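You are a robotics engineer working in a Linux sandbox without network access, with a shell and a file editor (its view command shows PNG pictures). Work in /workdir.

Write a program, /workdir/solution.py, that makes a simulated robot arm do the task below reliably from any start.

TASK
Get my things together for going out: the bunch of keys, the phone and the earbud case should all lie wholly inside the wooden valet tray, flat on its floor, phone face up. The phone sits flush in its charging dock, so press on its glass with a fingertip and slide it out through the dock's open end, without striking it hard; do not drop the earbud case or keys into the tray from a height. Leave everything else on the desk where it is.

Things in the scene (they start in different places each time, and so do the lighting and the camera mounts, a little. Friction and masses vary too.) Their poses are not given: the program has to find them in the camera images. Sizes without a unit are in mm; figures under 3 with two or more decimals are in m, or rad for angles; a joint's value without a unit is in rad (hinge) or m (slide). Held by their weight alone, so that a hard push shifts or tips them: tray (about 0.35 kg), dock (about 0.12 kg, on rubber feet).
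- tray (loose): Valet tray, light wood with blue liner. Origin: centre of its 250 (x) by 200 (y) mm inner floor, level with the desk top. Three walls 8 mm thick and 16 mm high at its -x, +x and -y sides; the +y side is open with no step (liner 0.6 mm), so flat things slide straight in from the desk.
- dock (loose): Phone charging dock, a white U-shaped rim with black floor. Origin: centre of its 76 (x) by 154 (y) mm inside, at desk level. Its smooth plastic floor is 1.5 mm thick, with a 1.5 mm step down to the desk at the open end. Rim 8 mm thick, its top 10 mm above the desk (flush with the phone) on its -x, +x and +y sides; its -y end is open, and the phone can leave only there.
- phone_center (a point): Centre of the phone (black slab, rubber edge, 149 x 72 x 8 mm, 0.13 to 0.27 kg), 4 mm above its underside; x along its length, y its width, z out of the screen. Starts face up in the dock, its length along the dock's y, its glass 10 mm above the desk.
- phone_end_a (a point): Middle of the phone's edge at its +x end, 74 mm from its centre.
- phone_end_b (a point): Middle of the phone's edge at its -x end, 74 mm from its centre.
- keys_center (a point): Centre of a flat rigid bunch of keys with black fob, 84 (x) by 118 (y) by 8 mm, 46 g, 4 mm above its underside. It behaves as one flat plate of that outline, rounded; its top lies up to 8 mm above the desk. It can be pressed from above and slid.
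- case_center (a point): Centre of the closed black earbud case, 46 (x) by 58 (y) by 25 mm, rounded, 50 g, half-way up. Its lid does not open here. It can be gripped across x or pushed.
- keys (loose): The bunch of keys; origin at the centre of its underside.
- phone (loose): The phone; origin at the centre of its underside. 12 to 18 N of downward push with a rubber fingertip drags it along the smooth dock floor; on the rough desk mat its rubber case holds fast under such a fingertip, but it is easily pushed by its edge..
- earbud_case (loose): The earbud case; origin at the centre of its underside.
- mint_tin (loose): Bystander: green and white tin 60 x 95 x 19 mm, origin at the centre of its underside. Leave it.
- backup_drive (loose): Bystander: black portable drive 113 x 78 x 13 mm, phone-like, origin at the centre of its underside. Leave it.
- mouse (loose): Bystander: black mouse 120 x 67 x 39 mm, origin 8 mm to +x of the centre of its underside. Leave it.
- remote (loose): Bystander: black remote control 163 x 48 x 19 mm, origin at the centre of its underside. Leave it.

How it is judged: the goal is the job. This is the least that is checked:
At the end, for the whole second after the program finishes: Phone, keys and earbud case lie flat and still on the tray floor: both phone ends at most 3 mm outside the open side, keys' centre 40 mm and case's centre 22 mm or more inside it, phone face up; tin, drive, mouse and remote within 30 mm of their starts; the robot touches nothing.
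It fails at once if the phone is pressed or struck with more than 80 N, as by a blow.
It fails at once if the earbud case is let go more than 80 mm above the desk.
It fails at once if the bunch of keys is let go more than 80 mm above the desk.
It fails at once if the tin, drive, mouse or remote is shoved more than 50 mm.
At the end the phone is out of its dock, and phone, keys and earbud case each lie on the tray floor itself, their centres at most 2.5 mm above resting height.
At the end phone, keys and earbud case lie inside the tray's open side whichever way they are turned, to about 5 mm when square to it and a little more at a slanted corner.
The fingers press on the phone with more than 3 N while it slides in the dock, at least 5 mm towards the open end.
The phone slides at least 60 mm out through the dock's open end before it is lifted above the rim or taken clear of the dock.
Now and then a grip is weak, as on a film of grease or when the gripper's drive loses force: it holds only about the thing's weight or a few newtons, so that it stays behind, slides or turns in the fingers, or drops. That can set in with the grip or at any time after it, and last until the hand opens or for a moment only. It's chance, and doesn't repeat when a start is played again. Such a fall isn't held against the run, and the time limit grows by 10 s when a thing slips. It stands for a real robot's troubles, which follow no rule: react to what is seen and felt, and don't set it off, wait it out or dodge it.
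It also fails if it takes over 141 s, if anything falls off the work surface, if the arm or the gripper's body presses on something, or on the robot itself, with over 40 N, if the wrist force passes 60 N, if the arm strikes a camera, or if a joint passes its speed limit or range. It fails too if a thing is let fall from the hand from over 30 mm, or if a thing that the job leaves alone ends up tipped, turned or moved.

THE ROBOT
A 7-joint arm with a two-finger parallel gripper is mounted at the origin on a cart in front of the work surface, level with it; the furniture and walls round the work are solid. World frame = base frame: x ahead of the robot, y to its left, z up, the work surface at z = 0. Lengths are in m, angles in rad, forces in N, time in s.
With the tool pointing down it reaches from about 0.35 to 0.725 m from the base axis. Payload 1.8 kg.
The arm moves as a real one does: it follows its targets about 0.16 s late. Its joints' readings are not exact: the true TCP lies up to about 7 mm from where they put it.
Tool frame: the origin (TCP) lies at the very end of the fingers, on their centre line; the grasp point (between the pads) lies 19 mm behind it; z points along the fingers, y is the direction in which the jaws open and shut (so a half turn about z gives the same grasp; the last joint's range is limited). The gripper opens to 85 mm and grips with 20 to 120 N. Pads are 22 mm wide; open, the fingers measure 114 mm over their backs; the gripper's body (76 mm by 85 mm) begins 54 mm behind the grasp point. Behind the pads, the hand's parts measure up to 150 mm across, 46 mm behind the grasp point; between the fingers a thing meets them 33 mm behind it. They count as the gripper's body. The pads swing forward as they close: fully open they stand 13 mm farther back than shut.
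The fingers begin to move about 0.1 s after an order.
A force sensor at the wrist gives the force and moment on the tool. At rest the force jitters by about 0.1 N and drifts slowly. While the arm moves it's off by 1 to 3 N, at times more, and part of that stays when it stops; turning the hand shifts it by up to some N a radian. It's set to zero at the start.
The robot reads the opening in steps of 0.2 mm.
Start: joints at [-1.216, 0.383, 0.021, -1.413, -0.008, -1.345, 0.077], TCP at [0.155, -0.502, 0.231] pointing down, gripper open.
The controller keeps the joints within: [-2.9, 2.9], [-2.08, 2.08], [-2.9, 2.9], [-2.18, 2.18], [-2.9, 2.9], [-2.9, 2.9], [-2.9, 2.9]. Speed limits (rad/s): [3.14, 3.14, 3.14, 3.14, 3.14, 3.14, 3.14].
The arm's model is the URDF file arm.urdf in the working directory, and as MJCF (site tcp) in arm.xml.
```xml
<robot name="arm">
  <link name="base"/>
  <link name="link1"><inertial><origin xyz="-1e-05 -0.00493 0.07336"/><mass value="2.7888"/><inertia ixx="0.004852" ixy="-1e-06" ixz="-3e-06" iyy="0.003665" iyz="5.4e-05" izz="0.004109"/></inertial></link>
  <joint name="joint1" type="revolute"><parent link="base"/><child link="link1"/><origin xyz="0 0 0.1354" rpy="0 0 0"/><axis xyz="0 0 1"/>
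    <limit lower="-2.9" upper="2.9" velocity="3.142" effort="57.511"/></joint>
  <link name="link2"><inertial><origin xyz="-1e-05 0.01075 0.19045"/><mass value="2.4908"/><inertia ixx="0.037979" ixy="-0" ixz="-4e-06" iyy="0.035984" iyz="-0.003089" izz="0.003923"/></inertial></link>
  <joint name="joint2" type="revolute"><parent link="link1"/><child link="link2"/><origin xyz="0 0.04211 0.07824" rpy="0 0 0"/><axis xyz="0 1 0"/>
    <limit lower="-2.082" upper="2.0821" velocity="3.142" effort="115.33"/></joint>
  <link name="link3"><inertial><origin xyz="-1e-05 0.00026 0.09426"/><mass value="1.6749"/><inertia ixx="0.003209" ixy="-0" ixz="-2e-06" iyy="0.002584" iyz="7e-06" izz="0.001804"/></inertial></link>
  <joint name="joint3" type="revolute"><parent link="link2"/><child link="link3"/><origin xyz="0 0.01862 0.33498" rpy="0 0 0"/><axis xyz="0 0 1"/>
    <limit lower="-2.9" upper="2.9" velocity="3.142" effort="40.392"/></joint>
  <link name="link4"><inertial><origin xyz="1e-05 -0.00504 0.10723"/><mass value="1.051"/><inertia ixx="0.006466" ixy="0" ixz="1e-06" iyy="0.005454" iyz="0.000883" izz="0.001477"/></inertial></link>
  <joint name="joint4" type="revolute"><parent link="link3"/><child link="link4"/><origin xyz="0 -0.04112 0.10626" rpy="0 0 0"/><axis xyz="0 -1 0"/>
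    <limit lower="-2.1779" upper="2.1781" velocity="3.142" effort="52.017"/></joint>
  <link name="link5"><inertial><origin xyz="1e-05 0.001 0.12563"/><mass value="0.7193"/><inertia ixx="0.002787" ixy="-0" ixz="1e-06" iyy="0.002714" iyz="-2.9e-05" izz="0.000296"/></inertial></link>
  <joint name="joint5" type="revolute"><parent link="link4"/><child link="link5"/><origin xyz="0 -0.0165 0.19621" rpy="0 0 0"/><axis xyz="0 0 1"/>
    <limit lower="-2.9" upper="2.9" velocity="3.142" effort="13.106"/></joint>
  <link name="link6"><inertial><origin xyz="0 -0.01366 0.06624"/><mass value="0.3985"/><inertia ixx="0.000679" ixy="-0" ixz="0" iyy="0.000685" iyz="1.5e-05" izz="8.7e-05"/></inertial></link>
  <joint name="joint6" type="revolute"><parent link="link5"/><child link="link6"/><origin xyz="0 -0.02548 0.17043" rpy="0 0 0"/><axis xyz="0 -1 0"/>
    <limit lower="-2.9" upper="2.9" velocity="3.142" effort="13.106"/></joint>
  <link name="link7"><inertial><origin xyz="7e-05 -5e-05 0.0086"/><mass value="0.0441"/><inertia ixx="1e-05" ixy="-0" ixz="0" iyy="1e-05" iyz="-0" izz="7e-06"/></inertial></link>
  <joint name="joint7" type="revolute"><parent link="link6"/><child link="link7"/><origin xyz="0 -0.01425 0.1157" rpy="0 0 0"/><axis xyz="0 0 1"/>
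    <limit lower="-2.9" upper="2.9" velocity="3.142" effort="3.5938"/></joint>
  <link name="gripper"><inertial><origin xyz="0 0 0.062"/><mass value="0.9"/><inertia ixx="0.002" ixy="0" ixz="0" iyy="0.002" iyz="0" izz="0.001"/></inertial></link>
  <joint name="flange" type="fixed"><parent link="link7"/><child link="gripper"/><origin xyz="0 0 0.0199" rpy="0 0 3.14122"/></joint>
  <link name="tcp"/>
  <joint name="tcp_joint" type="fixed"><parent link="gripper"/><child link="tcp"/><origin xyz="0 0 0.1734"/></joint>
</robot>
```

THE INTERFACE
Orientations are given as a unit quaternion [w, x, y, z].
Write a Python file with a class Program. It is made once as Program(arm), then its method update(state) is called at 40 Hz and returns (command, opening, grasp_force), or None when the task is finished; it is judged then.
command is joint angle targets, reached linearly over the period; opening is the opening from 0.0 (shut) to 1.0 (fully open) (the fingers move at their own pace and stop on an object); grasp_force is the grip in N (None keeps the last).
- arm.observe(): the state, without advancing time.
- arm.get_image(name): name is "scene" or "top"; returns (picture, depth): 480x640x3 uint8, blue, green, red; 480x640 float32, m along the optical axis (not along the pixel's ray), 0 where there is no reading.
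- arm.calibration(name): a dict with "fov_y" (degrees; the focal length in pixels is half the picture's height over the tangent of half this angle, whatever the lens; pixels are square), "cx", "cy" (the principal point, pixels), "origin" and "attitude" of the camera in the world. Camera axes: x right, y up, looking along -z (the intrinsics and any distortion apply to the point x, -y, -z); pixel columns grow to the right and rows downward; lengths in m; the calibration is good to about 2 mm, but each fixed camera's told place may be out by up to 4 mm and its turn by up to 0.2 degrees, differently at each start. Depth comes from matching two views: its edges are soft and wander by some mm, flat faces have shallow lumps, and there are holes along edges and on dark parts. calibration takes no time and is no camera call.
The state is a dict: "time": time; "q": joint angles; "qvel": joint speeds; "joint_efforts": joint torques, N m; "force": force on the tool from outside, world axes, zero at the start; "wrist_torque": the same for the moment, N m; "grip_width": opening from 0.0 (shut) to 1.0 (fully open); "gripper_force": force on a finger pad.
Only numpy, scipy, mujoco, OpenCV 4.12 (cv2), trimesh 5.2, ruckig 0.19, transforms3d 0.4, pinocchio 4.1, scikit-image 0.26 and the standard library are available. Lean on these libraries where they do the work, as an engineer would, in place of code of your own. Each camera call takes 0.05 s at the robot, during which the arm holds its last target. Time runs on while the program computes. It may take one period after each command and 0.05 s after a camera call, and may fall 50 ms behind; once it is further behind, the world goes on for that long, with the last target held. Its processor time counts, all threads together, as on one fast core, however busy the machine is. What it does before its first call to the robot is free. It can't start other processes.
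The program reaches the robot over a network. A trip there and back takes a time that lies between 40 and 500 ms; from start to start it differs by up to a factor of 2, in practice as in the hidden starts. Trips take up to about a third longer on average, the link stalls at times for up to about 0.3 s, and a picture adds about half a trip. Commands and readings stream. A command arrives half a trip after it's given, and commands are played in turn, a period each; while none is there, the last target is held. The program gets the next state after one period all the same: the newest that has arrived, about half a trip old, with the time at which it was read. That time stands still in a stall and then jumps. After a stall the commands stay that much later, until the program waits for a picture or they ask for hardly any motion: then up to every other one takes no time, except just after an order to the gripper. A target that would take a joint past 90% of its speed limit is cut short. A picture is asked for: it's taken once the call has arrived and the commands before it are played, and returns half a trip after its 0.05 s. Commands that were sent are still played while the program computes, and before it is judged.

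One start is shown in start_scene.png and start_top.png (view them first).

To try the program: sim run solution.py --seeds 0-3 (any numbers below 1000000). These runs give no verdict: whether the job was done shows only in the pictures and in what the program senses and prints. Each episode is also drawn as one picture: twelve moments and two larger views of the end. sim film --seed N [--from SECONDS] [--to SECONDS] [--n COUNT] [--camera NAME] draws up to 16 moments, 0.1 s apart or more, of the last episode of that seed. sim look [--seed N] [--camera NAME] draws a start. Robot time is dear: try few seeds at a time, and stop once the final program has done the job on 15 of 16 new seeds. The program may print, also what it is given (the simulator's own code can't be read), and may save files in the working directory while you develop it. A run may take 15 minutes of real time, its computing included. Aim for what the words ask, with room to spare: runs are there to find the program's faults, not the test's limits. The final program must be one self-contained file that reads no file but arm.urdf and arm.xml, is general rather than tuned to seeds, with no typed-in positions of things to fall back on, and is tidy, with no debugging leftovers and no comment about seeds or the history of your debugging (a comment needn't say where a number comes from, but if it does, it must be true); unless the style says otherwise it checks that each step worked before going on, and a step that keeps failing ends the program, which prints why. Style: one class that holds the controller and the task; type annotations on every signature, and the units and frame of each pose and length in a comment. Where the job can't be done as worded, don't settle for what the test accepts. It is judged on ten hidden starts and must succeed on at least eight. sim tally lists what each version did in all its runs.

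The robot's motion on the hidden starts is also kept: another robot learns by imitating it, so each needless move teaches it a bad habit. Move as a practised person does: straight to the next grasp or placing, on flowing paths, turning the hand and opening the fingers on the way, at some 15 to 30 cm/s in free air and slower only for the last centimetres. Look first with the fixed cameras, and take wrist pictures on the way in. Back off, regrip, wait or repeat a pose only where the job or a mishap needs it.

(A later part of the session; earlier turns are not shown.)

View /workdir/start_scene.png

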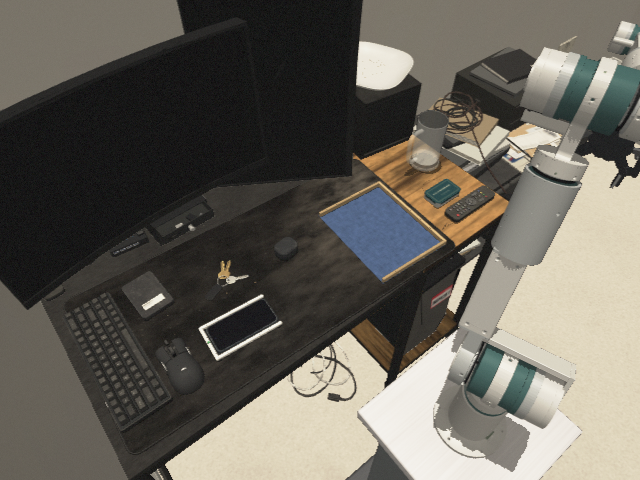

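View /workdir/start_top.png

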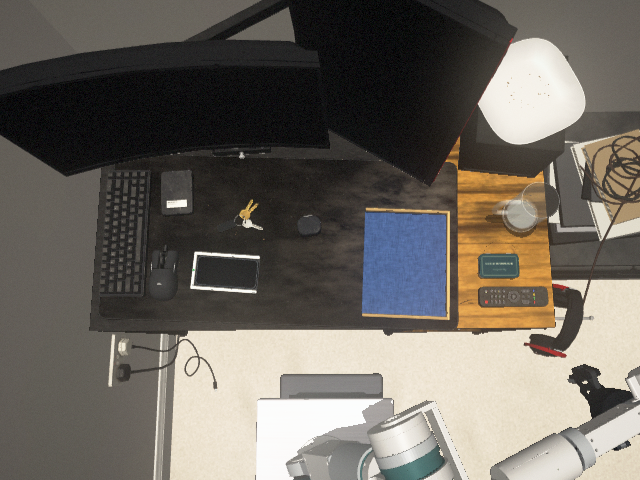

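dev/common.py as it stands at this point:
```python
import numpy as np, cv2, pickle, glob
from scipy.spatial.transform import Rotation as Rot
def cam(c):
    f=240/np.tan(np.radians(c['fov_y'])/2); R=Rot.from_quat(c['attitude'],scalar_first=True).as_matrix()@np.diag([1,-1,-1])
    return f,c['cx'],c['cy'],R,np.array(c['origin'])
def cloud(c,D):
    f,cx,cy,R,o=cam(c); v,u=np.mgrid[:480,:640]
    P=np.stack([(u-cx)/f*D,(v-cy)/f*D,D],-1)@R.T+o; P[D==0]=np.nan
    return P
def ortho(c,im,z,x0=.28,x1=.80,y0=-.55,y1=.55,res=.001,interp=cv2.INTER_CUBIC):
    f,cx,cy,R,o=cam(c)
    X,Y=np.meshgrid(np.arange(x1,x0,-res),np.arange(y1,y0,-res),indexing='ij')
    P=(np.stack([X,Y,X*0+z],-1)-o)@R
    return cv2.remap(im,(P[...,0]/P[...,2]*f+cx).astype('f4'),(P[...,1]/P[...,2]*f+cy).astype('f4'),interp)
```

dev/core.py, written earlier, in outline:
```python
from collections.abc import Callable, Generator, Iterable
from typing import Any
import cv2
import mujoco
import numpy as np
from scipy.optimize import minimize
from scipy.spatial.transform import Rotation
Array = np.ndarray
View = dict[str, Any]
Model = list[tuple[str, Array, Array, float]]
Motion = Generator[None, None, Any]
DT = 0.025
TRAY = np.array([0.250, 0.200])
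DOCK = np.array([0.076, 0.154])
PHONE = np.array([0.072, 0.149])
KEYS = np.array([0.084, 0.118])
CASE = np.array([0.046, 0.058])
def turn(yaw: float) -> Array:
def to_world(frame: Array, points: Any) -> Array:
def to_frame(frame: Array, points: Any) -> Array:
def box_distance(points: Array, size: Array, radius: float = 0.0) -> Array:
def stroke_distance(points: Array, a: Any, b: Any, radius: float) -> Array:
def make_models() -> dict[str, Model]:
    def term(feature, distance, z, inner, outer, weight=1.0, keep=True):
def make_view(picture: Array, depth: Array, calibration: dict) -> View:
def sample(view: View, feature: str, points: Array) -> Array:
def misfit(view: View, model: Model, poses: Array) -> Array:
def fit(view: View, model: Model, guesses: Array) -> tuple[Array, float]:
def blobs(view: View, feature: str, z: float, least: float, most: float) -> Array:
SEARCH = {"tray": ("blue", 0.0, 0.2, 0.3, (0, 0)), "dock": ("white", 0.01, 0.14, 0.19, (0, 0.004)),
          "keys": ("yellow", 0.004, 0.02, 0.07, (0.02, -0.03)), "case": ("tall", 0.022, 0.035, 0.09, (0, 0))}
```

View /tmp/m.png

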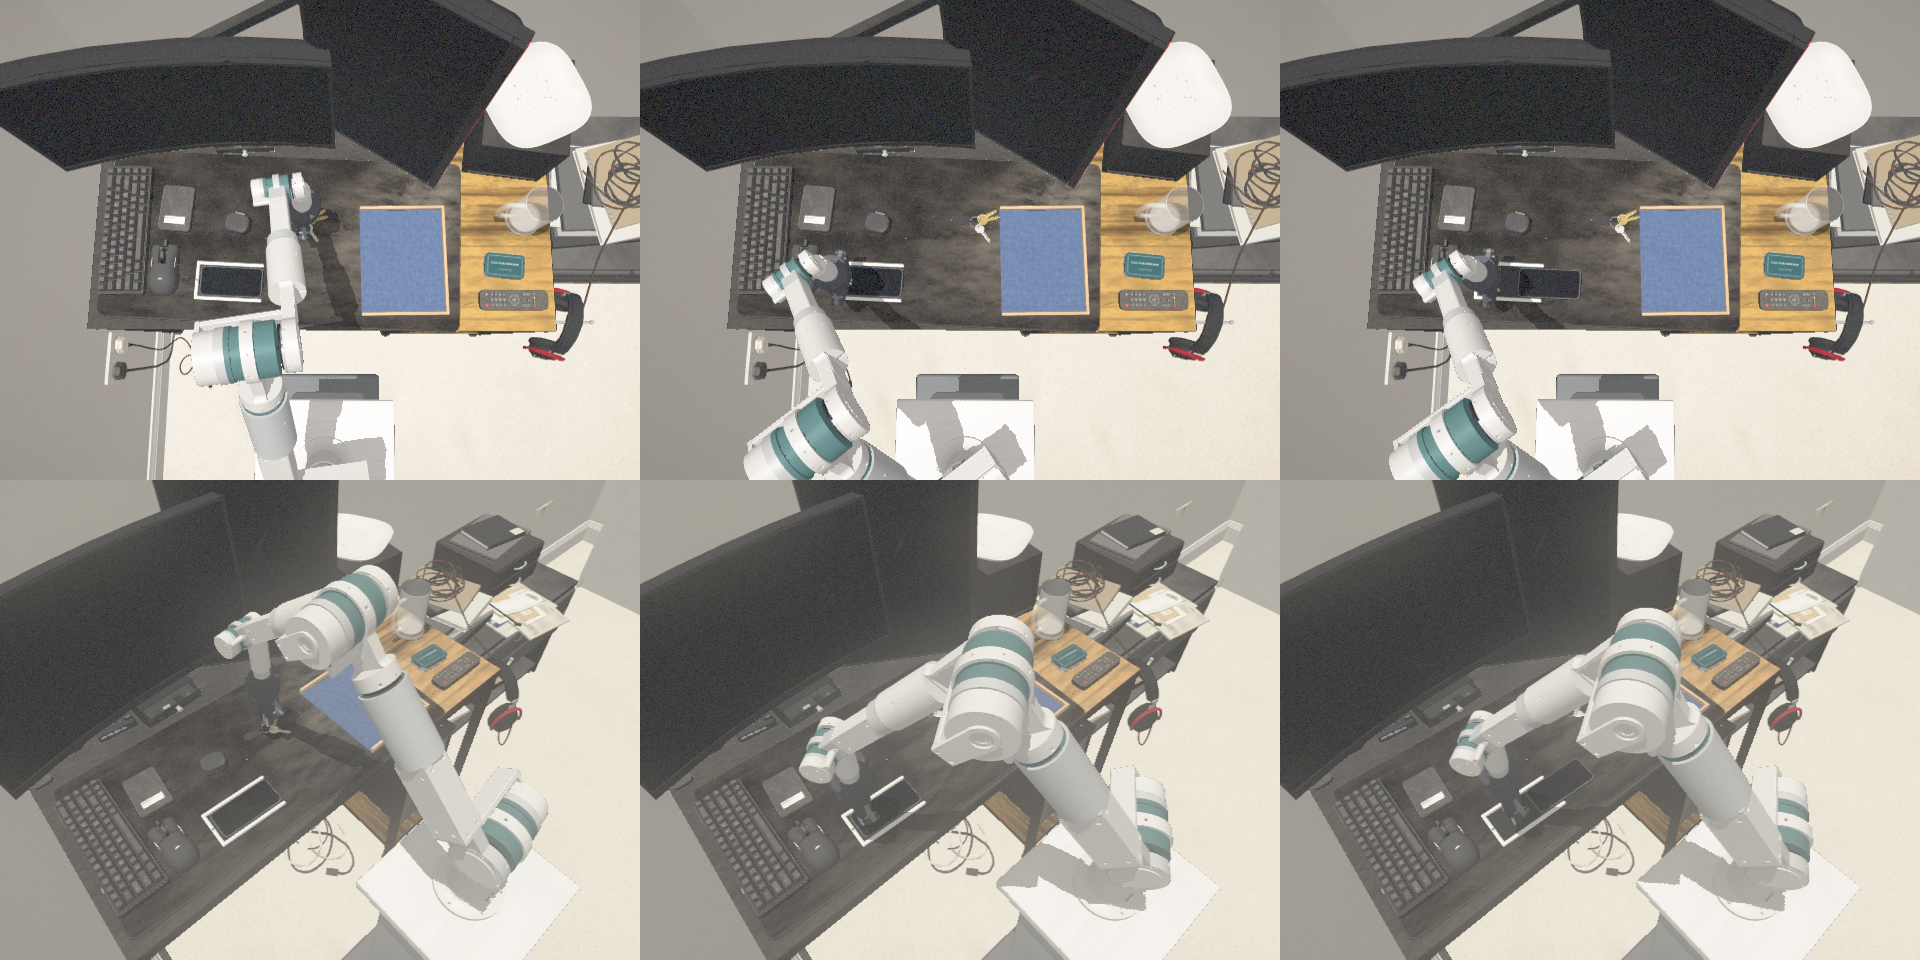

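```bash
cd /workdir; cat > dev/p2.py <<'E'
from common import *
from core import *
np.set_printoptions(precision=2,suppress=True,linewidth=200)
log,pics,P=pickle.load(open('data/exp1.pkl','rb'))
m=mujoco.MjModel.from_xml_path('arm.xml'); d=mujoco.MjData(m)
def fk(q): d.qpos[:]=q; mujoco.mj_kinematics(m,d); return d.site_xpos[0].copy()
off=log[0][1]['q']-np.array([-1.216, 0.383, 0.021, -1.413, -0.008, -1.345, 0.077])
for i in (0,100,344,560,840,1080,1424):
    q=log[i][1]['q']; print(log[i][0],fk(q)*1000,(fk(q-off)-fk(q))*1000,q)
# gripper vs. projected TCP
rows=[]
for tag,c,im,cal,st in pics[2:]:
    f,cx,cy,R,o=cam(cal)
    def pr(p): p=(p-o)@R; return np.array([p[0]/p[2]*f+cx,p[1]/p[2]*f+cy])
    a=pr(fk(st['q'])); b=pr(fk(st['q']-off)); u,v=a.astype(int)-35
    crop=cv2.resize((255*np.clip(im[0][v:v+70,u:u+70]/140,0,1)**.8).astype('u1'),None,fx=8,fy=8,interpolation=cv2.INTER_CUBIC)
    for p,col in ((a,(0,0,255)),(b,(0,255,0))): cv2.circle(crop,tuple(((p-[u,v]+.5)*8).astype(int)),3,col,-1)
    rows.append(crop)
cv2.imwrite('/tmp/m.png',np.vstack([np.hstack(rows[0::2]),np.hstack(rows[1::2])]))
M=make_models()
for k in (0,4,6):
    v=make_view(*pics[k][2],pics[k][3]); print([ (search(v,n,M)[0]*[1000,1000,57.3]) for n in ('keys','tray')])
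    g=np.array([[*to_world(P['dock'],[0,-s]),P['dock'][2]] for s in np.arange(0,.15,.005)]); p,e=fit(v,M['phone'],g); print(p*[1000,1000,57.3],e)
for i in range(324,372,2): print(i,log[i][1]['time'].__round__(3),log[i][2][2]*1000,log[i][3][2]*1000,log[i][1]['force'],log[i][1]['gripper_force'])
E
python dev/p2.py
```

View /tmp/m.png

```text
tokeys [ 161.47 -498.77  229.33] [-6.47 -3.01  2.28] [-1.21  0.38  0.03 -1.42  0.   -1.34  0.07]
tokeys [ 423.79 -142.64  178.48] [-0.8  -6.51  2.11] [-0.27  0.26  0.03 -1.74 -0.   -1.14  1.23]
khold [570.65  46.81  11.9 ] [ 2.38 -6.68  2.07] [ 0.13  0.7   0.03 -1.55 -0.02 -0.89  1.73]
kslide [573.72 -16.41  11.52] [ 1.62 -6.9   2.06] [ 0.02  0.7   0.03 -1.55 -0.02 -0.88  1.6 ]
ptouch [424.9  279.84  13.89] [ 5.09 -4.15  1.87] [ 0.64  0.59  0.03 -1.76 -0.02 -0.79  2.29]
pslide [422.94 209.66  13.42] [ 4.39 -4.36  1.71] [ 0.51  0.52  0.03 -1.89 -0.   -0.72  2.15]
dtouch [423.93 260.     4.96] [ 4.92 -4.15  1.81] [ 0.61  0.58  0.03 -1.8  -0.02 -0.75  2.26]
[array([569.  ,  57.22,  -3.66]), array([ 481.87, -181.65,    0.84])]
[415.53 230.75  -6.5 ] 0.30336639933812837
[array([568.08, -20.25,  -3.47]), array([ 481.81, -181.66,    0.84])]
[414.41 230.39  -0.64] 0.27309397834336024
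[array([568.05, -20.28,  -3.41]), array([ 481.82, -181.57,    0.81])]
[424.93 137.53  -7.71] 0.2790407937477601
324 9.883 11.350000000000087 12.926913729669948 [ 1.1  -0.67 -0.07] 0.0
326 9.942 11.200000000000086 12.751304785394574 [ 1.15 -0.36 -0.02] 0.0
328 9.992 11.050000000000086 12.601804490658008 [ 0.95 -0.37  0.06] 0.0
330 10.042 10.900000000000086 12.466316638134689 [ 0.9  -0.4   0.11] 0.0
332 10.092 10.750000000000083 12.3095275788358 [ 1.07 -0.44  0.23] 0.0
334 10.15 10.600000000000083 12.124193382136356 [ 1.19 -0.22 -0.02] 0.0
336 10.2 10.450000000000083 11.997903800534088 [ 1.03 -0.39  0.48] 0.24808556081552524
338 10.25 10.300000000000082 11.967459064255948 [ 0.78 -0.36  1.09] 0.3975502378307283
340 10.3 10.15000000000008 11.949733742694896 [ 1.05 -0.46  1.54] 0.6589340759092011
342 10.325 10.00000000000008 11.92821640348124 [ 0.97 -0.23  1.79] 0.774893040797906
344 10.375 9.925000000000079 11.900971333515642 [ 1.09 -0.3   2.28] 1.0352315398631617
346 10.433 9.925000000000079 11.865525955422534 [ 1.07 -0.26  2.86] 1.412288854990038
348 10.483 9.925000000000079 11.83639395558203 [ 1.14 -0.03  3.62] 1.7500728362574591
350 10.542 9.925000000000079 11.811747254297705 [1.1  0.09 4.49] 2.17760374333011
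352 10.592 9.925000000000079 11.778200025444496 [1.08 0.27 5.37] 2.5822570006130263
354 10.65 9.925000000000079 11.740384479545368 [0.96 0.28 6.37] 3.0557576806908475
356 10.7 9.925000000000079 11.717445539242588 [0.8  0.3  6.88] 3.3643582795691884
358 10.742 9.925000000000079 11.717077918951796 [0.48 0.15 7.32] 3.5702439721640644
360 10.792 9.925000000000079 11.6838232946882 [0.06 0.21 7.73] 3.8214212285055282
362 10.85 9.925000000000079 11.691670549335399 [0.   0.35 8.01] 3.981883690794348
364 10.9 9.925000000000079 11.676094508892815 [0.05 0.44 8.4 ] 4.050646799438482
366 10.942 9.925000000000079 11.67745774876966 [0.   0.25 8.32] 4.077693780295704
368 10.992 9.925000000000079 11.67443274719479 [-0.24  0.51  8.24] 4.0984875343201566
370 11.033 9.925000000000079 11.672079446485156 [-0.18  0.25  8.4 ] 4.10093735135888
```

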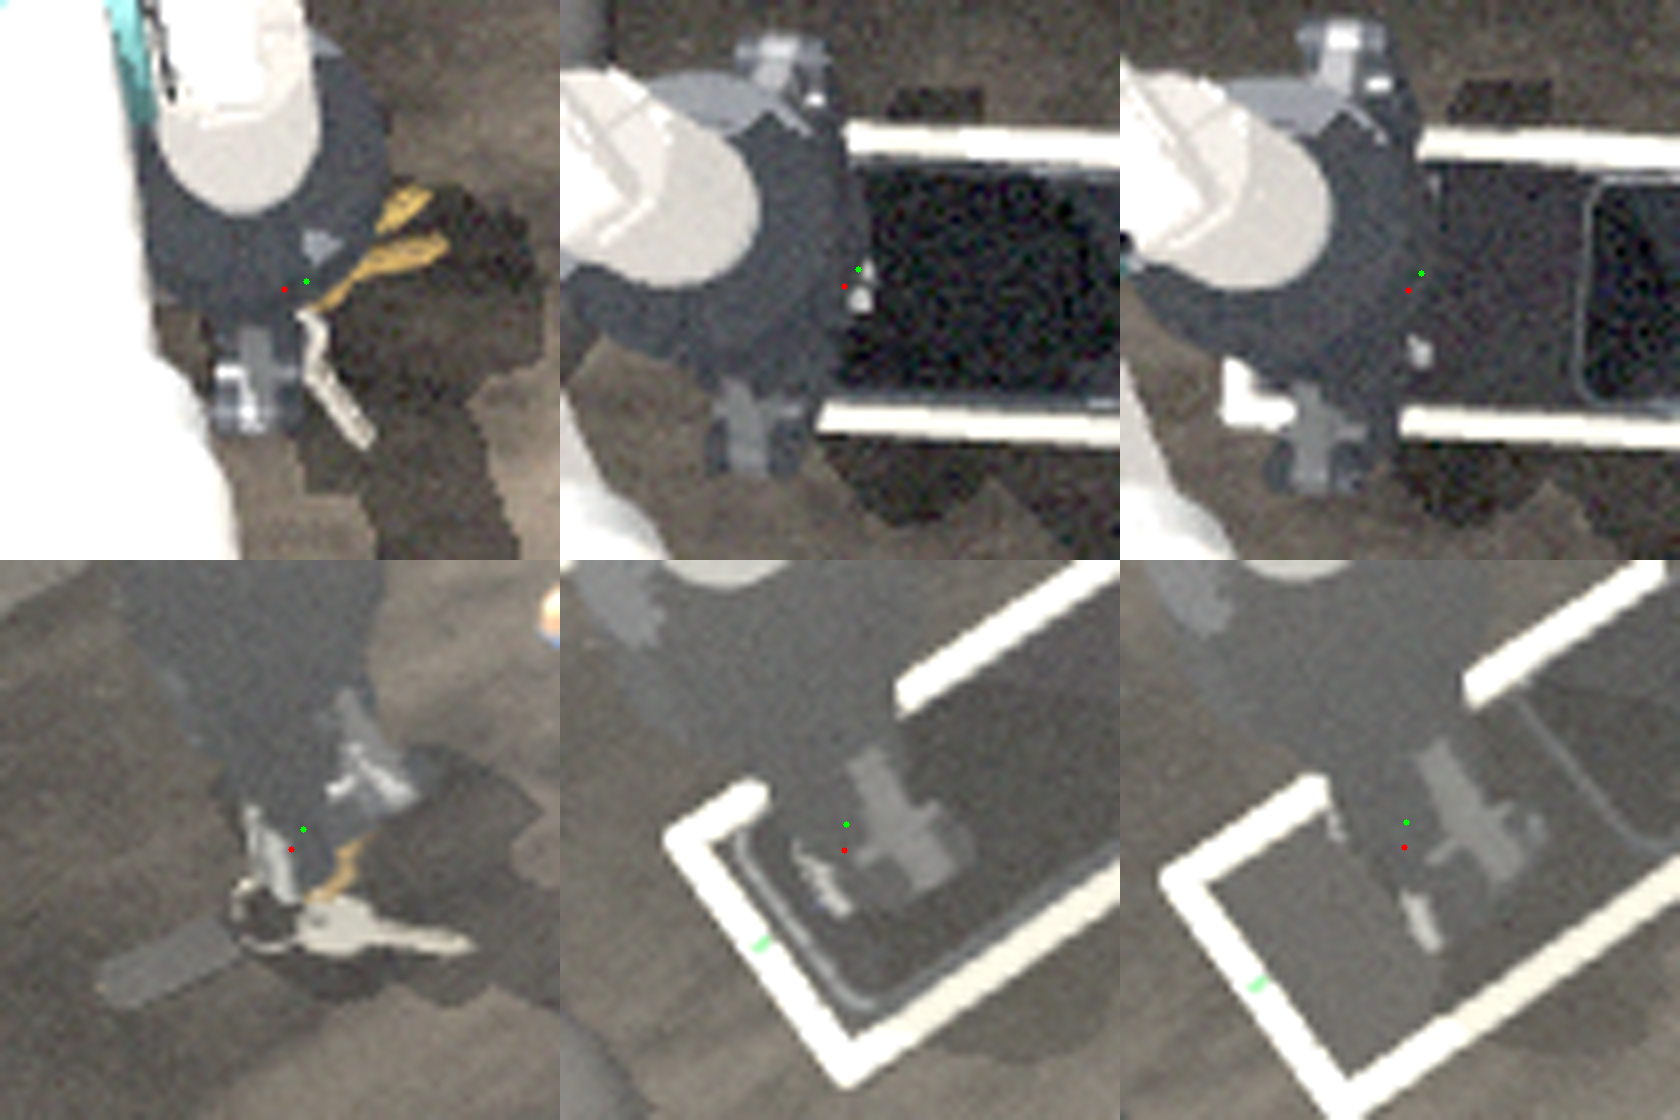

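```bash
cd /workdir; cat > dev/p3.py <<'E'
from common import *
np.set_printoptions(precision=2,suppress=True,linewidth=200)
log,pics,P=pickle.load(open('data/exp1.pkl','rb'))
for i in list(range(330,600,10))+list(range(830,1110,10)):
    tag,st,c,m,q=log[i]; print(i,tag,(st['q']-log[i-19][4])*1000,st['joint_efforts'],st['force'],round(m[2]*1000,2))
E
python dev/p3.py
```

```text
330 ktouch [-0.2  -0.2  -0.    0.08 -0.03 -0.27  0.  ] [  0.93 -17.16  -2.33   3.83  -0.77   0.39   0.15] [ 0.9  -0.4   0.11] 12.47
340 ktouch [-0.18 -0.47  0.02  0.36 -0.12 -0.9  -0.01] [  1.04 -16.5   -2.32   3.57  -0.84   0.4    0.13] [ 1.05 -0.46  1.54] 11.95
350 khold [-0.04 -1.16  0.02  1.08 -0.43 -2.64 -0.07] [  1.22 -14.97  -2.34   2.87  -0.68   0.44   0.09] [1.1  0.09 4.49] 11.81
360 khold [-0.01 -1.94 -0.02  1.69 -0.49 -4.15 -0.1 ] [  1.26 -13.49  -2.39   2.22  -0.56   0.67   0.06] [0.06 0.21 7.73] 11.68
370 khold [ 0.   -2.13 -0.02  1.79 -0.5  -4.38  0.07] [  1.23 -13.22  -2.39   2.13  -0.64   0.81   0.04] [-0.18  0.25  8.4 ] 11.67
380 khold [ 0.01 -2.14 -0.02  1.8  -0.46 -4.38  0.09] [  1.21 -13.23  -2.39   2.02  -0.62   0.82   0.1 ] [-0.24  0.29  8.21] 11.68
390 khold [ 0.01 -2.15 -0.02  1.81 -0.47 -4.38  0.1 ] [  1.17 -13.22  -2.39   2.07  -0.55   0.79   0.03] [-0.33  0.37  8.27] 11.69
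400 kservo [-0.   -2.12 -0.04  1.8  -0.47 -4.36  0.08] [  1.21 -13.26  -2.38   2.16  -0.63   0.81   0.12] [-0.04  0.39  8.4 ] 11.67
410 kservo [ 0.01 -2.12 -0.02  1.8  -0.47 -4.38  0.1 ] [  1.25 -13.28  -2.36   2.13  -0.63   0.75   0.08] [-0.1   0.25  8.28] 11.67
420 kservo [ 0.   -2.09 -0.03  1.76 -0.48 -4.3   0.09] [  1.17 -13.37  -2.35   2.07  -0.61   0.77   0.05] [-0.26  0.45  8.2 ] 11.68
430 kservo [ 0.01 -2.02 -0.02  1.74 -0.47 -4.23  0.09] [  1.18 -13.45  -2.38   2.18  -0.64   0.7    0.12] [-0.2   0.37  8.22] 11.67
440 kservo [ 0.   -2.   -0.02  1.73 -0.49 -4.13  0.12] [  1.12 -13.56  -2.31   2.18  -0.59   0.65   0.11] [-0.08  0.51  8.33] 11.69
450 kservo [ 0.   -1.92 -0.03  1.69 -0.49 -4.08  0.09] [  1.14 -13.59  -2.37   2.14  -0.6    0.66   0.04] [-0.15  0.44  8.48] 11.67
460 kservo [ 0.01 -1.85 -0.03  1.67 -0.48 -4.    0.11] [  1.17 -13.69  -2.36   2.2   -0.62   0.69   0.13] [-0.14  0.35  8.43] 11.66
470 kservo [ 0.01 -1.83 -0.02  1.66 -0.5  -3.92  0.09] [  1.28 -13.78  -2.38   2.16  -0.65   0.57   0.13] [-0.09  0.34  8.3 ] 11.68
480 kslide [-0.01 -1.76 -0.04  1.64 -0.5  -3.86  0.12] [  1.26 -13.9   -2.4    2.24  -0.62   0.59   0.13] [-0.16  0.55  8.39] 11.67
490 kslide [ 0.75 -1.67 -0.01  1.74 -0.51 -3.83  0.85] [ -1.25 -14.25  -2.43   2.03  -0.47   0.59   0.  ] [-0.28  0.44  8.36] 11.68
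500 kslide [ 5.52 -0.78  0.29  3.55  2.94 -1.93 -8.77] [ -2.53 -16.56  -2.39   1.1   -0.61   0.48  -0.05] [ 0.79  2.3  11.54] 11.61
510 kslide [ 9.35  0.01  0.47  4.92  4.49  0.35 -7.27] [ -3.25 -17.87  -2.36   0.39  -0.58   0.41  -0.1 ] [ 0.66  2.98 14.84] 11.53
520 kslide [ 7.49  0.48  0.51  5.42  4.47  2.85 -9.6 ] [ -3.16 -18.7   -2.37   0.04  -0.56   0.26  -0.16] [ 1.08  2.86 14.99] 11.5
530 kslide [ 8.02  0.64  0.48  5.24  4.45  2.92 -9.01] [ -3.29 -18.82  -2.39   0.09  -0.57   0.3   -0.04] [ 0.93  2.62 14.33] 11.52
540 kslide [ 7.35  0.82  0.47  4.93  4.41  3.22 -9.59] [ -3.28 -19.1   -2.28   0.24  -0.62   0.12  -0.06] [ 0.98  3.25 13.61] 11.53
550 kslide [10.25  0.84  0.47  4.35  4.36  3.87 -6.67] [ -3.27 -19.11  -2.39   0.69  -0.57   0.    -0.07] [ 1.22  2.49 14.25] 11.54
560 kslide [ 8.47  0.56  0.48  3.13  4.36  4.78 -8.41] [ -3.35 -18.58  -2.35   1.74  -0.56  -0.45  -0.1 ] [ 1.33  3.15 13.65] 11.52
570 kslide [ 7.92  0.01  0.33  1.34  3.37  5.24 -8.49] [ -2.66 -17.77  -2.38   2.78  -0.55  -0.56  -0.09] [ 1.69  1.97 13.63] 11.54
580 tophone [  5.92  -0.04   0.47   1.19   4.07   5.17 -10.74] [ -3.16 -17.71  -2.31   2.94  -0.59  -0.59  -0.06] [ 1.34  2.71 13.82] 11.53
590 tophone [  5.81  -0.03   0.49   1.21   4.19   5.19 -11.06] [ -3.25 -18.08  -2.4    3.04  -0.57  -0.69  -0.08] [ 1.19  3.01 13.86] 11.53
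830 ptouch [ 0.06 -0.89 -0.05  0.39  0.17 -1.3  -0.03] [  0.73 -14.67  -0.42   3.34  -0.73   0.36   0.09] [ 1.28 -0.27  0.15] 14.3
840 ptouch [ 0.16 -1.32 -0.05  0.79 -0.33 -2.36 -0.08] [  0.54 -13.57  -0.32   2.97  -0.69   0.45   0.14] [ 0.87 -0.21  2.89] 13.89
850 phold [ 0.22 -2.27 -0.03  1.6  -0.42 -4.45 -0.13] [  0.58 -11.65  -0.34   2.3   -0.73   0.46   0.18] [ 0.74 -0.03  6.84] 13.83
860 phold [ 0.25 -3.38 -0.07  2.15 -0.38 -6.2  -0.01] [  0.54 -10.94  -0.35   2.07  -0.63   0.55   0.05] [ 0.25 -0.13  8.66] 13.79
870 phold [ 0.27 -3.37 -0.13  2.24 -0.29 -6.28  0.03] [ 0.51 -9.59 -0.41  1.62 -0.65  1.14  0.12] [-0.92 -0.73 12.42] 13.74
880 phold [ 0.27 -3.35 -0.14  2.25 -0.3  -6.26  0.04] [ 0.48 -9.59 -0.34  1.54 -0.67  1.11  0.07] [-0.93 -0.73 12.46] 13.73
890 pservo [ 0.27 -3.37 -0.15  2.23 -0.31 -6.28  0.06] [ 0.51 -9.53 -0.33  1.61 -0.66  1.11  0.08] [-0.88 -0.8  12.31] 13.74
900 pservo [ 0.28 -3.37 -0.13  2.23 -0.31 -6.27  0.04] [ 0.48 -9.55 -0.31  1.65 -0.71  1.09  0.01] [-0.99 -0.95 12.53] 13.74
910 pservo [ 0.29 -3.4  -0.15  2.25 -0.3  -6.29  0.05] [ 0.51 -9.47 -0.23  1.59 -0.69  1.21  0.08] [-1.03 -0.6  12.42] 13.74
920 pservo [ 0.29 -3.49 -0.15  2.29 -0.28 -6.45  0.04] [ 0.53 -9.32 -0.33  1.6  -0.66  1.22  0.12] [-0.97 -0.8  12.48] 13.73
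930 pservo [ 0.29 -3.61 -0.13  2.34 -0.27 -6.61  0.03] [ 0.51 -9.2  -0.38  1.53 -0.69  1.2   0.03] [-0.82 -0.64 12.51] 13.74
940 pservo [ 0.29 -3.73 -0.17  2.38 -0.24 -6.68  0.01] [ 0.51 -9.   -0.33  1.44 -0.62  1.2   0.15] [-1.24 -1.09 12.52] 13.74
950 pservo [ 0.29 -3.82 -0.17  2.4  -0.2  -6.8   0.  ] [ 0.45 -9.3  -0.35  1.46 -0.63  1.29  0.17] [-1.25 -1.   13.12] 13.73
960 pservo [ 0.28 -3.86 -0.18  2.5  -0.23 -7.04  0.01] [ 0.51 -8.96 -0.34  1.34 -0.7   1.32  0.14] [-1.5  -1.   14.22] 13.71
970 pslide [ 0.3  -3.95 -0.17  2.56 -0.25 -7.18  0.01] [ 0.54 -8.87 -0.38  1.37 -0.64  1.35  0.04] [-1.59 -1.03 14.21] 13.71
980 pslide [ 0.3  -3.98 -0.17  2.58 -0.26 -7.26  0.01] [ 0.52 -8.84 -0.29  1.4  -0.73  1.44  0.1 ] [-1.56 -1.13 14.48] 13.71
990 pslide [ 1.68 -3.34 -0.14  3.75 -0.42 -7.37  1.34] [ -1.7  -10.87  -0.31   0.87  -0.68   1.36   0.05] [-1.54 -0.85 16.66] 13.67
1000 pslide [ 9.63  0.25  2.25 12.02  9.36 -0.99  5.46] [ -4.15 -12.73  -1.58  -1.57  -0.66   0.39  -0.02] [-1.81  3.81 21.32] 13.6
1010 pslide [11.48  2.36  3.84 16.65  9.05  1.94  7.04] [ -3.96 -15.11  -1.94  -1.66  -0.6   -0.34  -0.17] [ 0.03  4.4  15.84] 13.67
1020 pslide [13.11  3.54  3.81 18.24  8.97  1.31  8.89] [ -3.94 -15.11  -1.93  -1.47  -0.6   -0.36  -0.16] [ 1.05  5.09 15.49] 13.64
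1030 pslide [12.73  3.18  3.85 17.22  9.5   1.4   8.57] [ -4.06 -14.92  -1.97  -1.45  -0.55  -0.22  -0.09] [-0.37  5.02 16.45] 13.6
1040 pslide [11.33  2.14  3.89 15.18 10.38  1.99  7.08] [ -4.14 -14.68  -2.03  -1.42  -0.41  -0.18  -0.22] [ 0.3   5.39 16.23] 13.56
1050 pslide [17.86  4.84  3.98 20.32 11.08 -0.49 13.4 ] [ -4.34 -14.43  -1.95  -1.66  -0.49  -0.21  -0.21] [ 0.44  5.85 16.96] 13.54
1060 pslide [23.43  6.97  3.96 24.25 11.88 -2.7  18.72] [ -4.34 -14.12  -1.92  -1.51  -0.47  -0.05  -0.19] [ 0.42  5.1  16.85] 13.5
1070 pslide [25.4   7.26  4.03 24.72 13.26 -3.24 20.49] [ -4.4  -13.97  -1.93  -1.54  -0.62  -0.04  -0.21] [-0.51  5.48 17.2 ] 13.47
1080 pslide [24.29  6.14  4.61 22.49 14.88 -2.51 18.97] [ -4.66 -13.52  -2.27  -1.49  -0.7    0.04  -0.09] [-0.47  6.11 17.07] 13.42
1090 pslide [21.33  4.38  5.08 18.96 16.5  -1.28 15.43] [ -4.93 -13.19  -2.49  -1.33  -0.76   0.08  -0.14] [-0.91  6.94 18.08] 13.37
1100 back [ 9.9  -0.18  5.11 10.16 16.23  2.17  4.09] [ -4.83 -12.7   -2.46  -1.4   -0.83   0.16  -0.07] [-1.51  6.29 19.15] 13.34
```

```bash
cd /workdir; time (for s in $(seq 10 49); do sim look --seed $s --camera top; done > /tmp/looks.txt); cat > dev/t2.py <<'E'
from common import *
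from core import *
M=make_models(); np.set_printoptions(precision=0,suppress=True,linewidth=200)
d=pickle.load(open(sorted(glob.glob('data/cap*'))[1],'rb')); cal=dict(d['top_cal']); 
f,cx,cy,R,o=cam(cal); v,u=np.mgrid[:480,:640]; ray=np.stack([(u-cx)/f,(v-cy)/f,u*0+1],-1)@R.T; D=(-o[2]/ray[...,2]).astype('f4')
ims=[]
for k,l in enumerate(open('/tmp/looks.txt')):
    im=cv2.imread(l.split()[-1]); V=make_view(im,D,cal); ims.append(im[150:340,140:470])
    (t,et),(dk,ed),(ky,ek)=[search(V,n,M) for n in ('tray','dock','keys')]
    a=to_frame(t,to_world(dk,[0,-.077])); yaw=dk[2]-t[2]; L=a[1]-.1
    print(k+10,'gap',round(L*1000),'x_exit',round(a[0]*1000),'x_at_open',round((a[0]+L*np.tan(yaw))*1000),'dyaw',round(yaw*57.3,1),'keys',to_frame(t,ky[:2])*1000,round((ky[2]-t[2])*57.3),'fit',round(et,3),round(ed,3),round(ek,3))
cv2.imwrite('/tmp/m.png',np.vstack([np.hstack(ims[i:i+5]) for i in range(0,40,5)]))
E
python dev/t2.py
```

View /tmp/m.png

```text
10 gap 220 x_exit -90 x_at_open -62 dyaw 7.1 keys [ 61. 244.] 35 fit 0.104 0.023 0.035
11 gap 258 x_exit -92 x_at_open -84 dyaw 1.9 keys [ 96. 220.] 27 fit 0.017 0.009 0.031
12 gap 197 x_exit -74 x_at_open -73 dyaw 0.0 keys [ 74. 402.] 7 fit 0.091 0.023 0.033
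13 gap 221 x_exit -58 x_at_open -60 dyaw -0.3 keys [ 98. 376.] 5 fit 0.03 0.009 0.028
14 gap 260 x_exit -73 x_at_open -50 dyaw 5.1 keys [ 65. 219.] -15 fit 0.017 0.01 0.03
15 gap 207 x_exit -90 x_at_open -76 dyaw 3.8 keys [ 67. 239.] 33 fit 0.02 0.01 0.027
16 gap 247 x_exit -34 x_at_open -27 dyaw 1.6 keys [ 97. 232.] 13 fit 0.066 0.026 0.032
17 gap 252 x_exit -90 x_at_open -78 dyaw 2.8 keys [ 52. 268.] -19 fit 0.031 0.011 0.038
18 gap 221 x_exit -58 x_at_open -38 dyaw 5.3 keys [ 92. 238.] -17 fit 0.09 0.035 0.039
19 gap 219 x_exit -87 x_at_open -67 dyaw 5.3 keys [ 71. 212.] 18 fit 0.091 0.029 0.034
20 gap 218 x_exit -42 x_at_open -25 dyaw 4.4 keys [118. 374.] 23 fit 0.069 0.025 0.032
21 gap 257 x_exit -2 x_at_open -11 dyaw -2.1 keys [142. 234.] 6 fit 0.111 0.021 0.034
22 gap 238 x_exit -16 x_at_open -32 dyaw -3.8 keys [143. 370.] 21 fit 0.086 0.024 0.03
23 gap 241 x_exit -84 x_at_open -77 dyaw 1.7 keys [ 57. 404.] 3 fit 0.096 0.016 0.039
24 gap 249 x_exit -51 x_at_open -67 dyaw -3.7 keys [ 79. 397.] 12 fit 0.019 0.011 0.026
25 gap 237 x_exit -66 x_at_open -50 dyaw 3.8 keys [ 92. 253.] 10 fit 0.094 0.014 0.039
26 gap 249 x_exit -31 x_at_open -56 dyaw -5.6 keys [121. 227.] -10 fit 0.045 0.022 0.034
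27 gap 240 x_exit -54 x_at_open -35 dyaw 4.3 keys [ 63. 246.] -21 fit 0.1 0.026 0.038
28 gap 210 x_exit -111 x_at_open -76 dyaw 9.3 keys [ 28. 393.] 2 fit 0.017 0.009 0.028
29 gap 265 x_exit -66 x_at_open -46 dyaw 4.2 keys [ 69. 233.] 32 fit 0.041 0.019 0.035
30 gap 254 x_exit -31 x_at_open -53 dyaw -4.8 keys [114. 406.] 20 fit 0.066 0.021 0.032
31 gap 267 x_exit -75 x_at_open -52 dyaw 5.0 keys [ 81. 412.] 21 fit 0.083 0.016 0.036
32 gap 257 x_exit -43 x_at_open -28 dyaw 3.2 keys [102. 241.] 11 fit 0.037 0.013 0.031
33 gap 226 x_exit -55 x_at_open -35 dyaw 5.0 keys [ 60. 230.] -9 fit 0.033 0.025 0.029
34 gap 241 x_exit -21 x_at_open -12 dyaw 2.1 keys [132. 186.] 33 fit 0.014 0.011 0.033
35 gap 221 x_exit -31 x_at_open -37 dyaw -1.4 keys [138. 206.] -25 fit 0.02 0.012 0.035
36 gap 267 x_exit -71 x_at_open -72 dyaw -0.3 keys [ 84. 237.] 30 fit 0.048 0.017 0.034
37 gap 230 x_exit -62 x_at_open -88 dyaw -6.5 keys [ 90. 399.] -14 fit 0.053 0.014 0.033
38 gap 228 x_exit -62 x_at_open -74 dyaw -3.1 keys [ 80. 388.] 22 fit 0.019 0.013 0.029
39 gap 246 x_exit -70 x_at_open -71 dyaw -0.4 keys [ 70. 208.] 7 fit 0.03 0.02 0.027
40 gap 249 x_exit -90 x_at_open -76 dyaw 3.3 keys [ 33. 413.] 1 fit 0.015 0.011 0.03
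41 gap 223 x_exit -36 x_at_open -47 dyaw -3.0 keys [118. 357.] 29 fit 0.042 0.014 0.032
42 gap 267 x_exit -62 x_at_open -62 dyaw 0.1 keys [ 96. 235.] -12 fit 0.054 0.014 0.041
43 gap 245 x_exit -38 x_at_open -64 dyaw -6.1 keys [ 91. 223.] -26 fit 0.056 0.016 0.037
44 gap 267 x_exit -22 x_at_open -54 dyaw -6.8 keys [158. 417.] -27 fit 0.033 0.016 0.036
45 gap 253 x_exit -33 x_at_open -46 dyaw -3.0 keys [113. 214.] 0 fit 0.045 0.013 0.039
46 gap 239 x_exit -43 x_at_open -38 dyaw 1.2 keys [ 67. 397.] 20 fit 0.021 0.01 0.03
47 gap 221 x_exit -68 x_at_open -39 dyaw 7.7 keys [ 41. 409.] 7 fit 0.034 0.01 0.024
48 gap 247 x_exit -30 x_at_open -40 dyaw -2.2 keys [101. 204.] -5 fit 0.094 0.027 0.039
49 gap 354 x_exit -50 x_at_open 340 dyaw -132.3 keys [ 87. 374.] 8 fit 0.045 0.269 0.028

real	2m29.893s
user	0m1.385s
sys	0m0.393s
```

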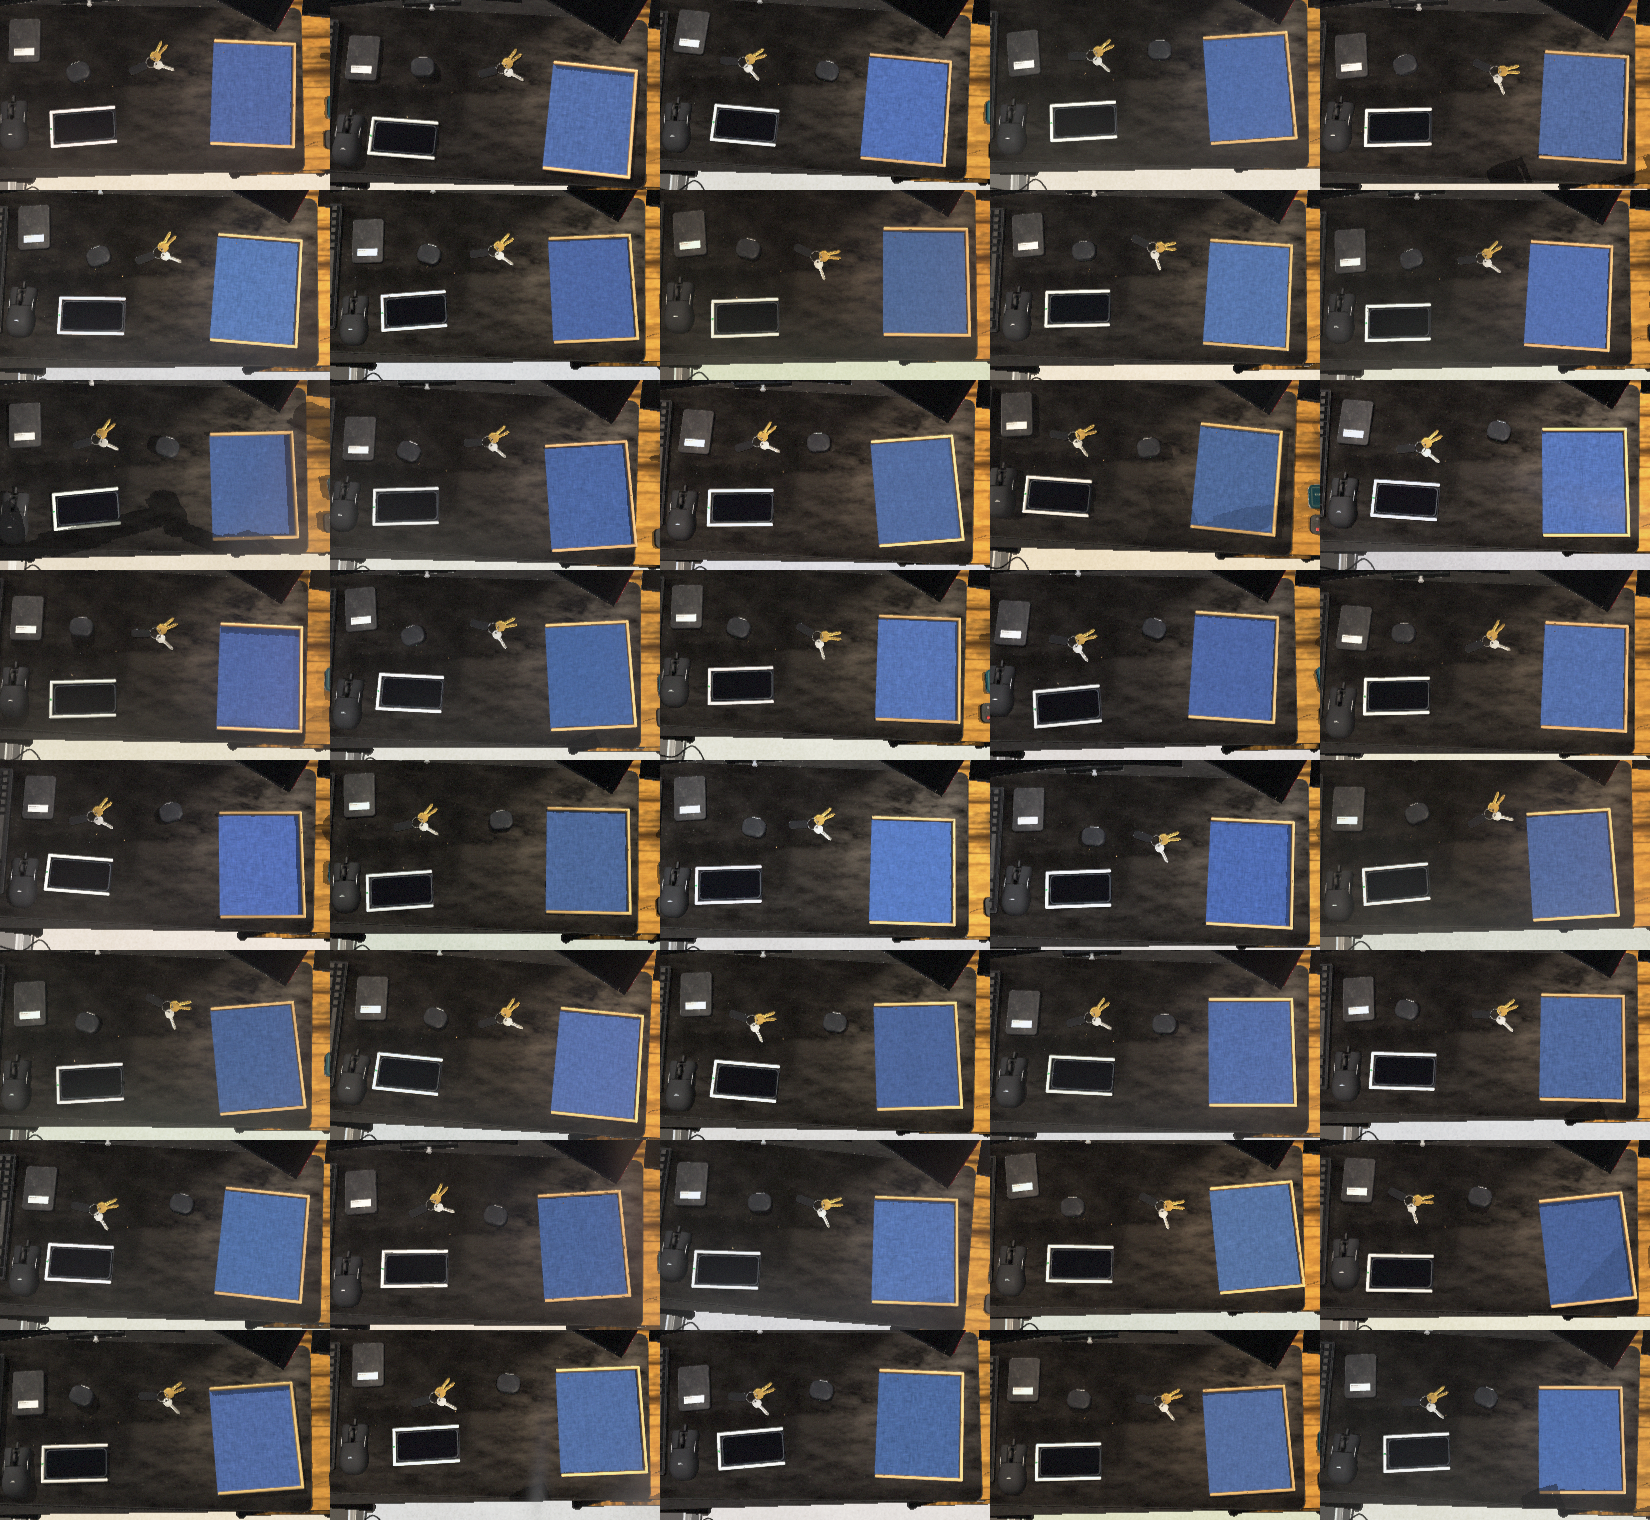

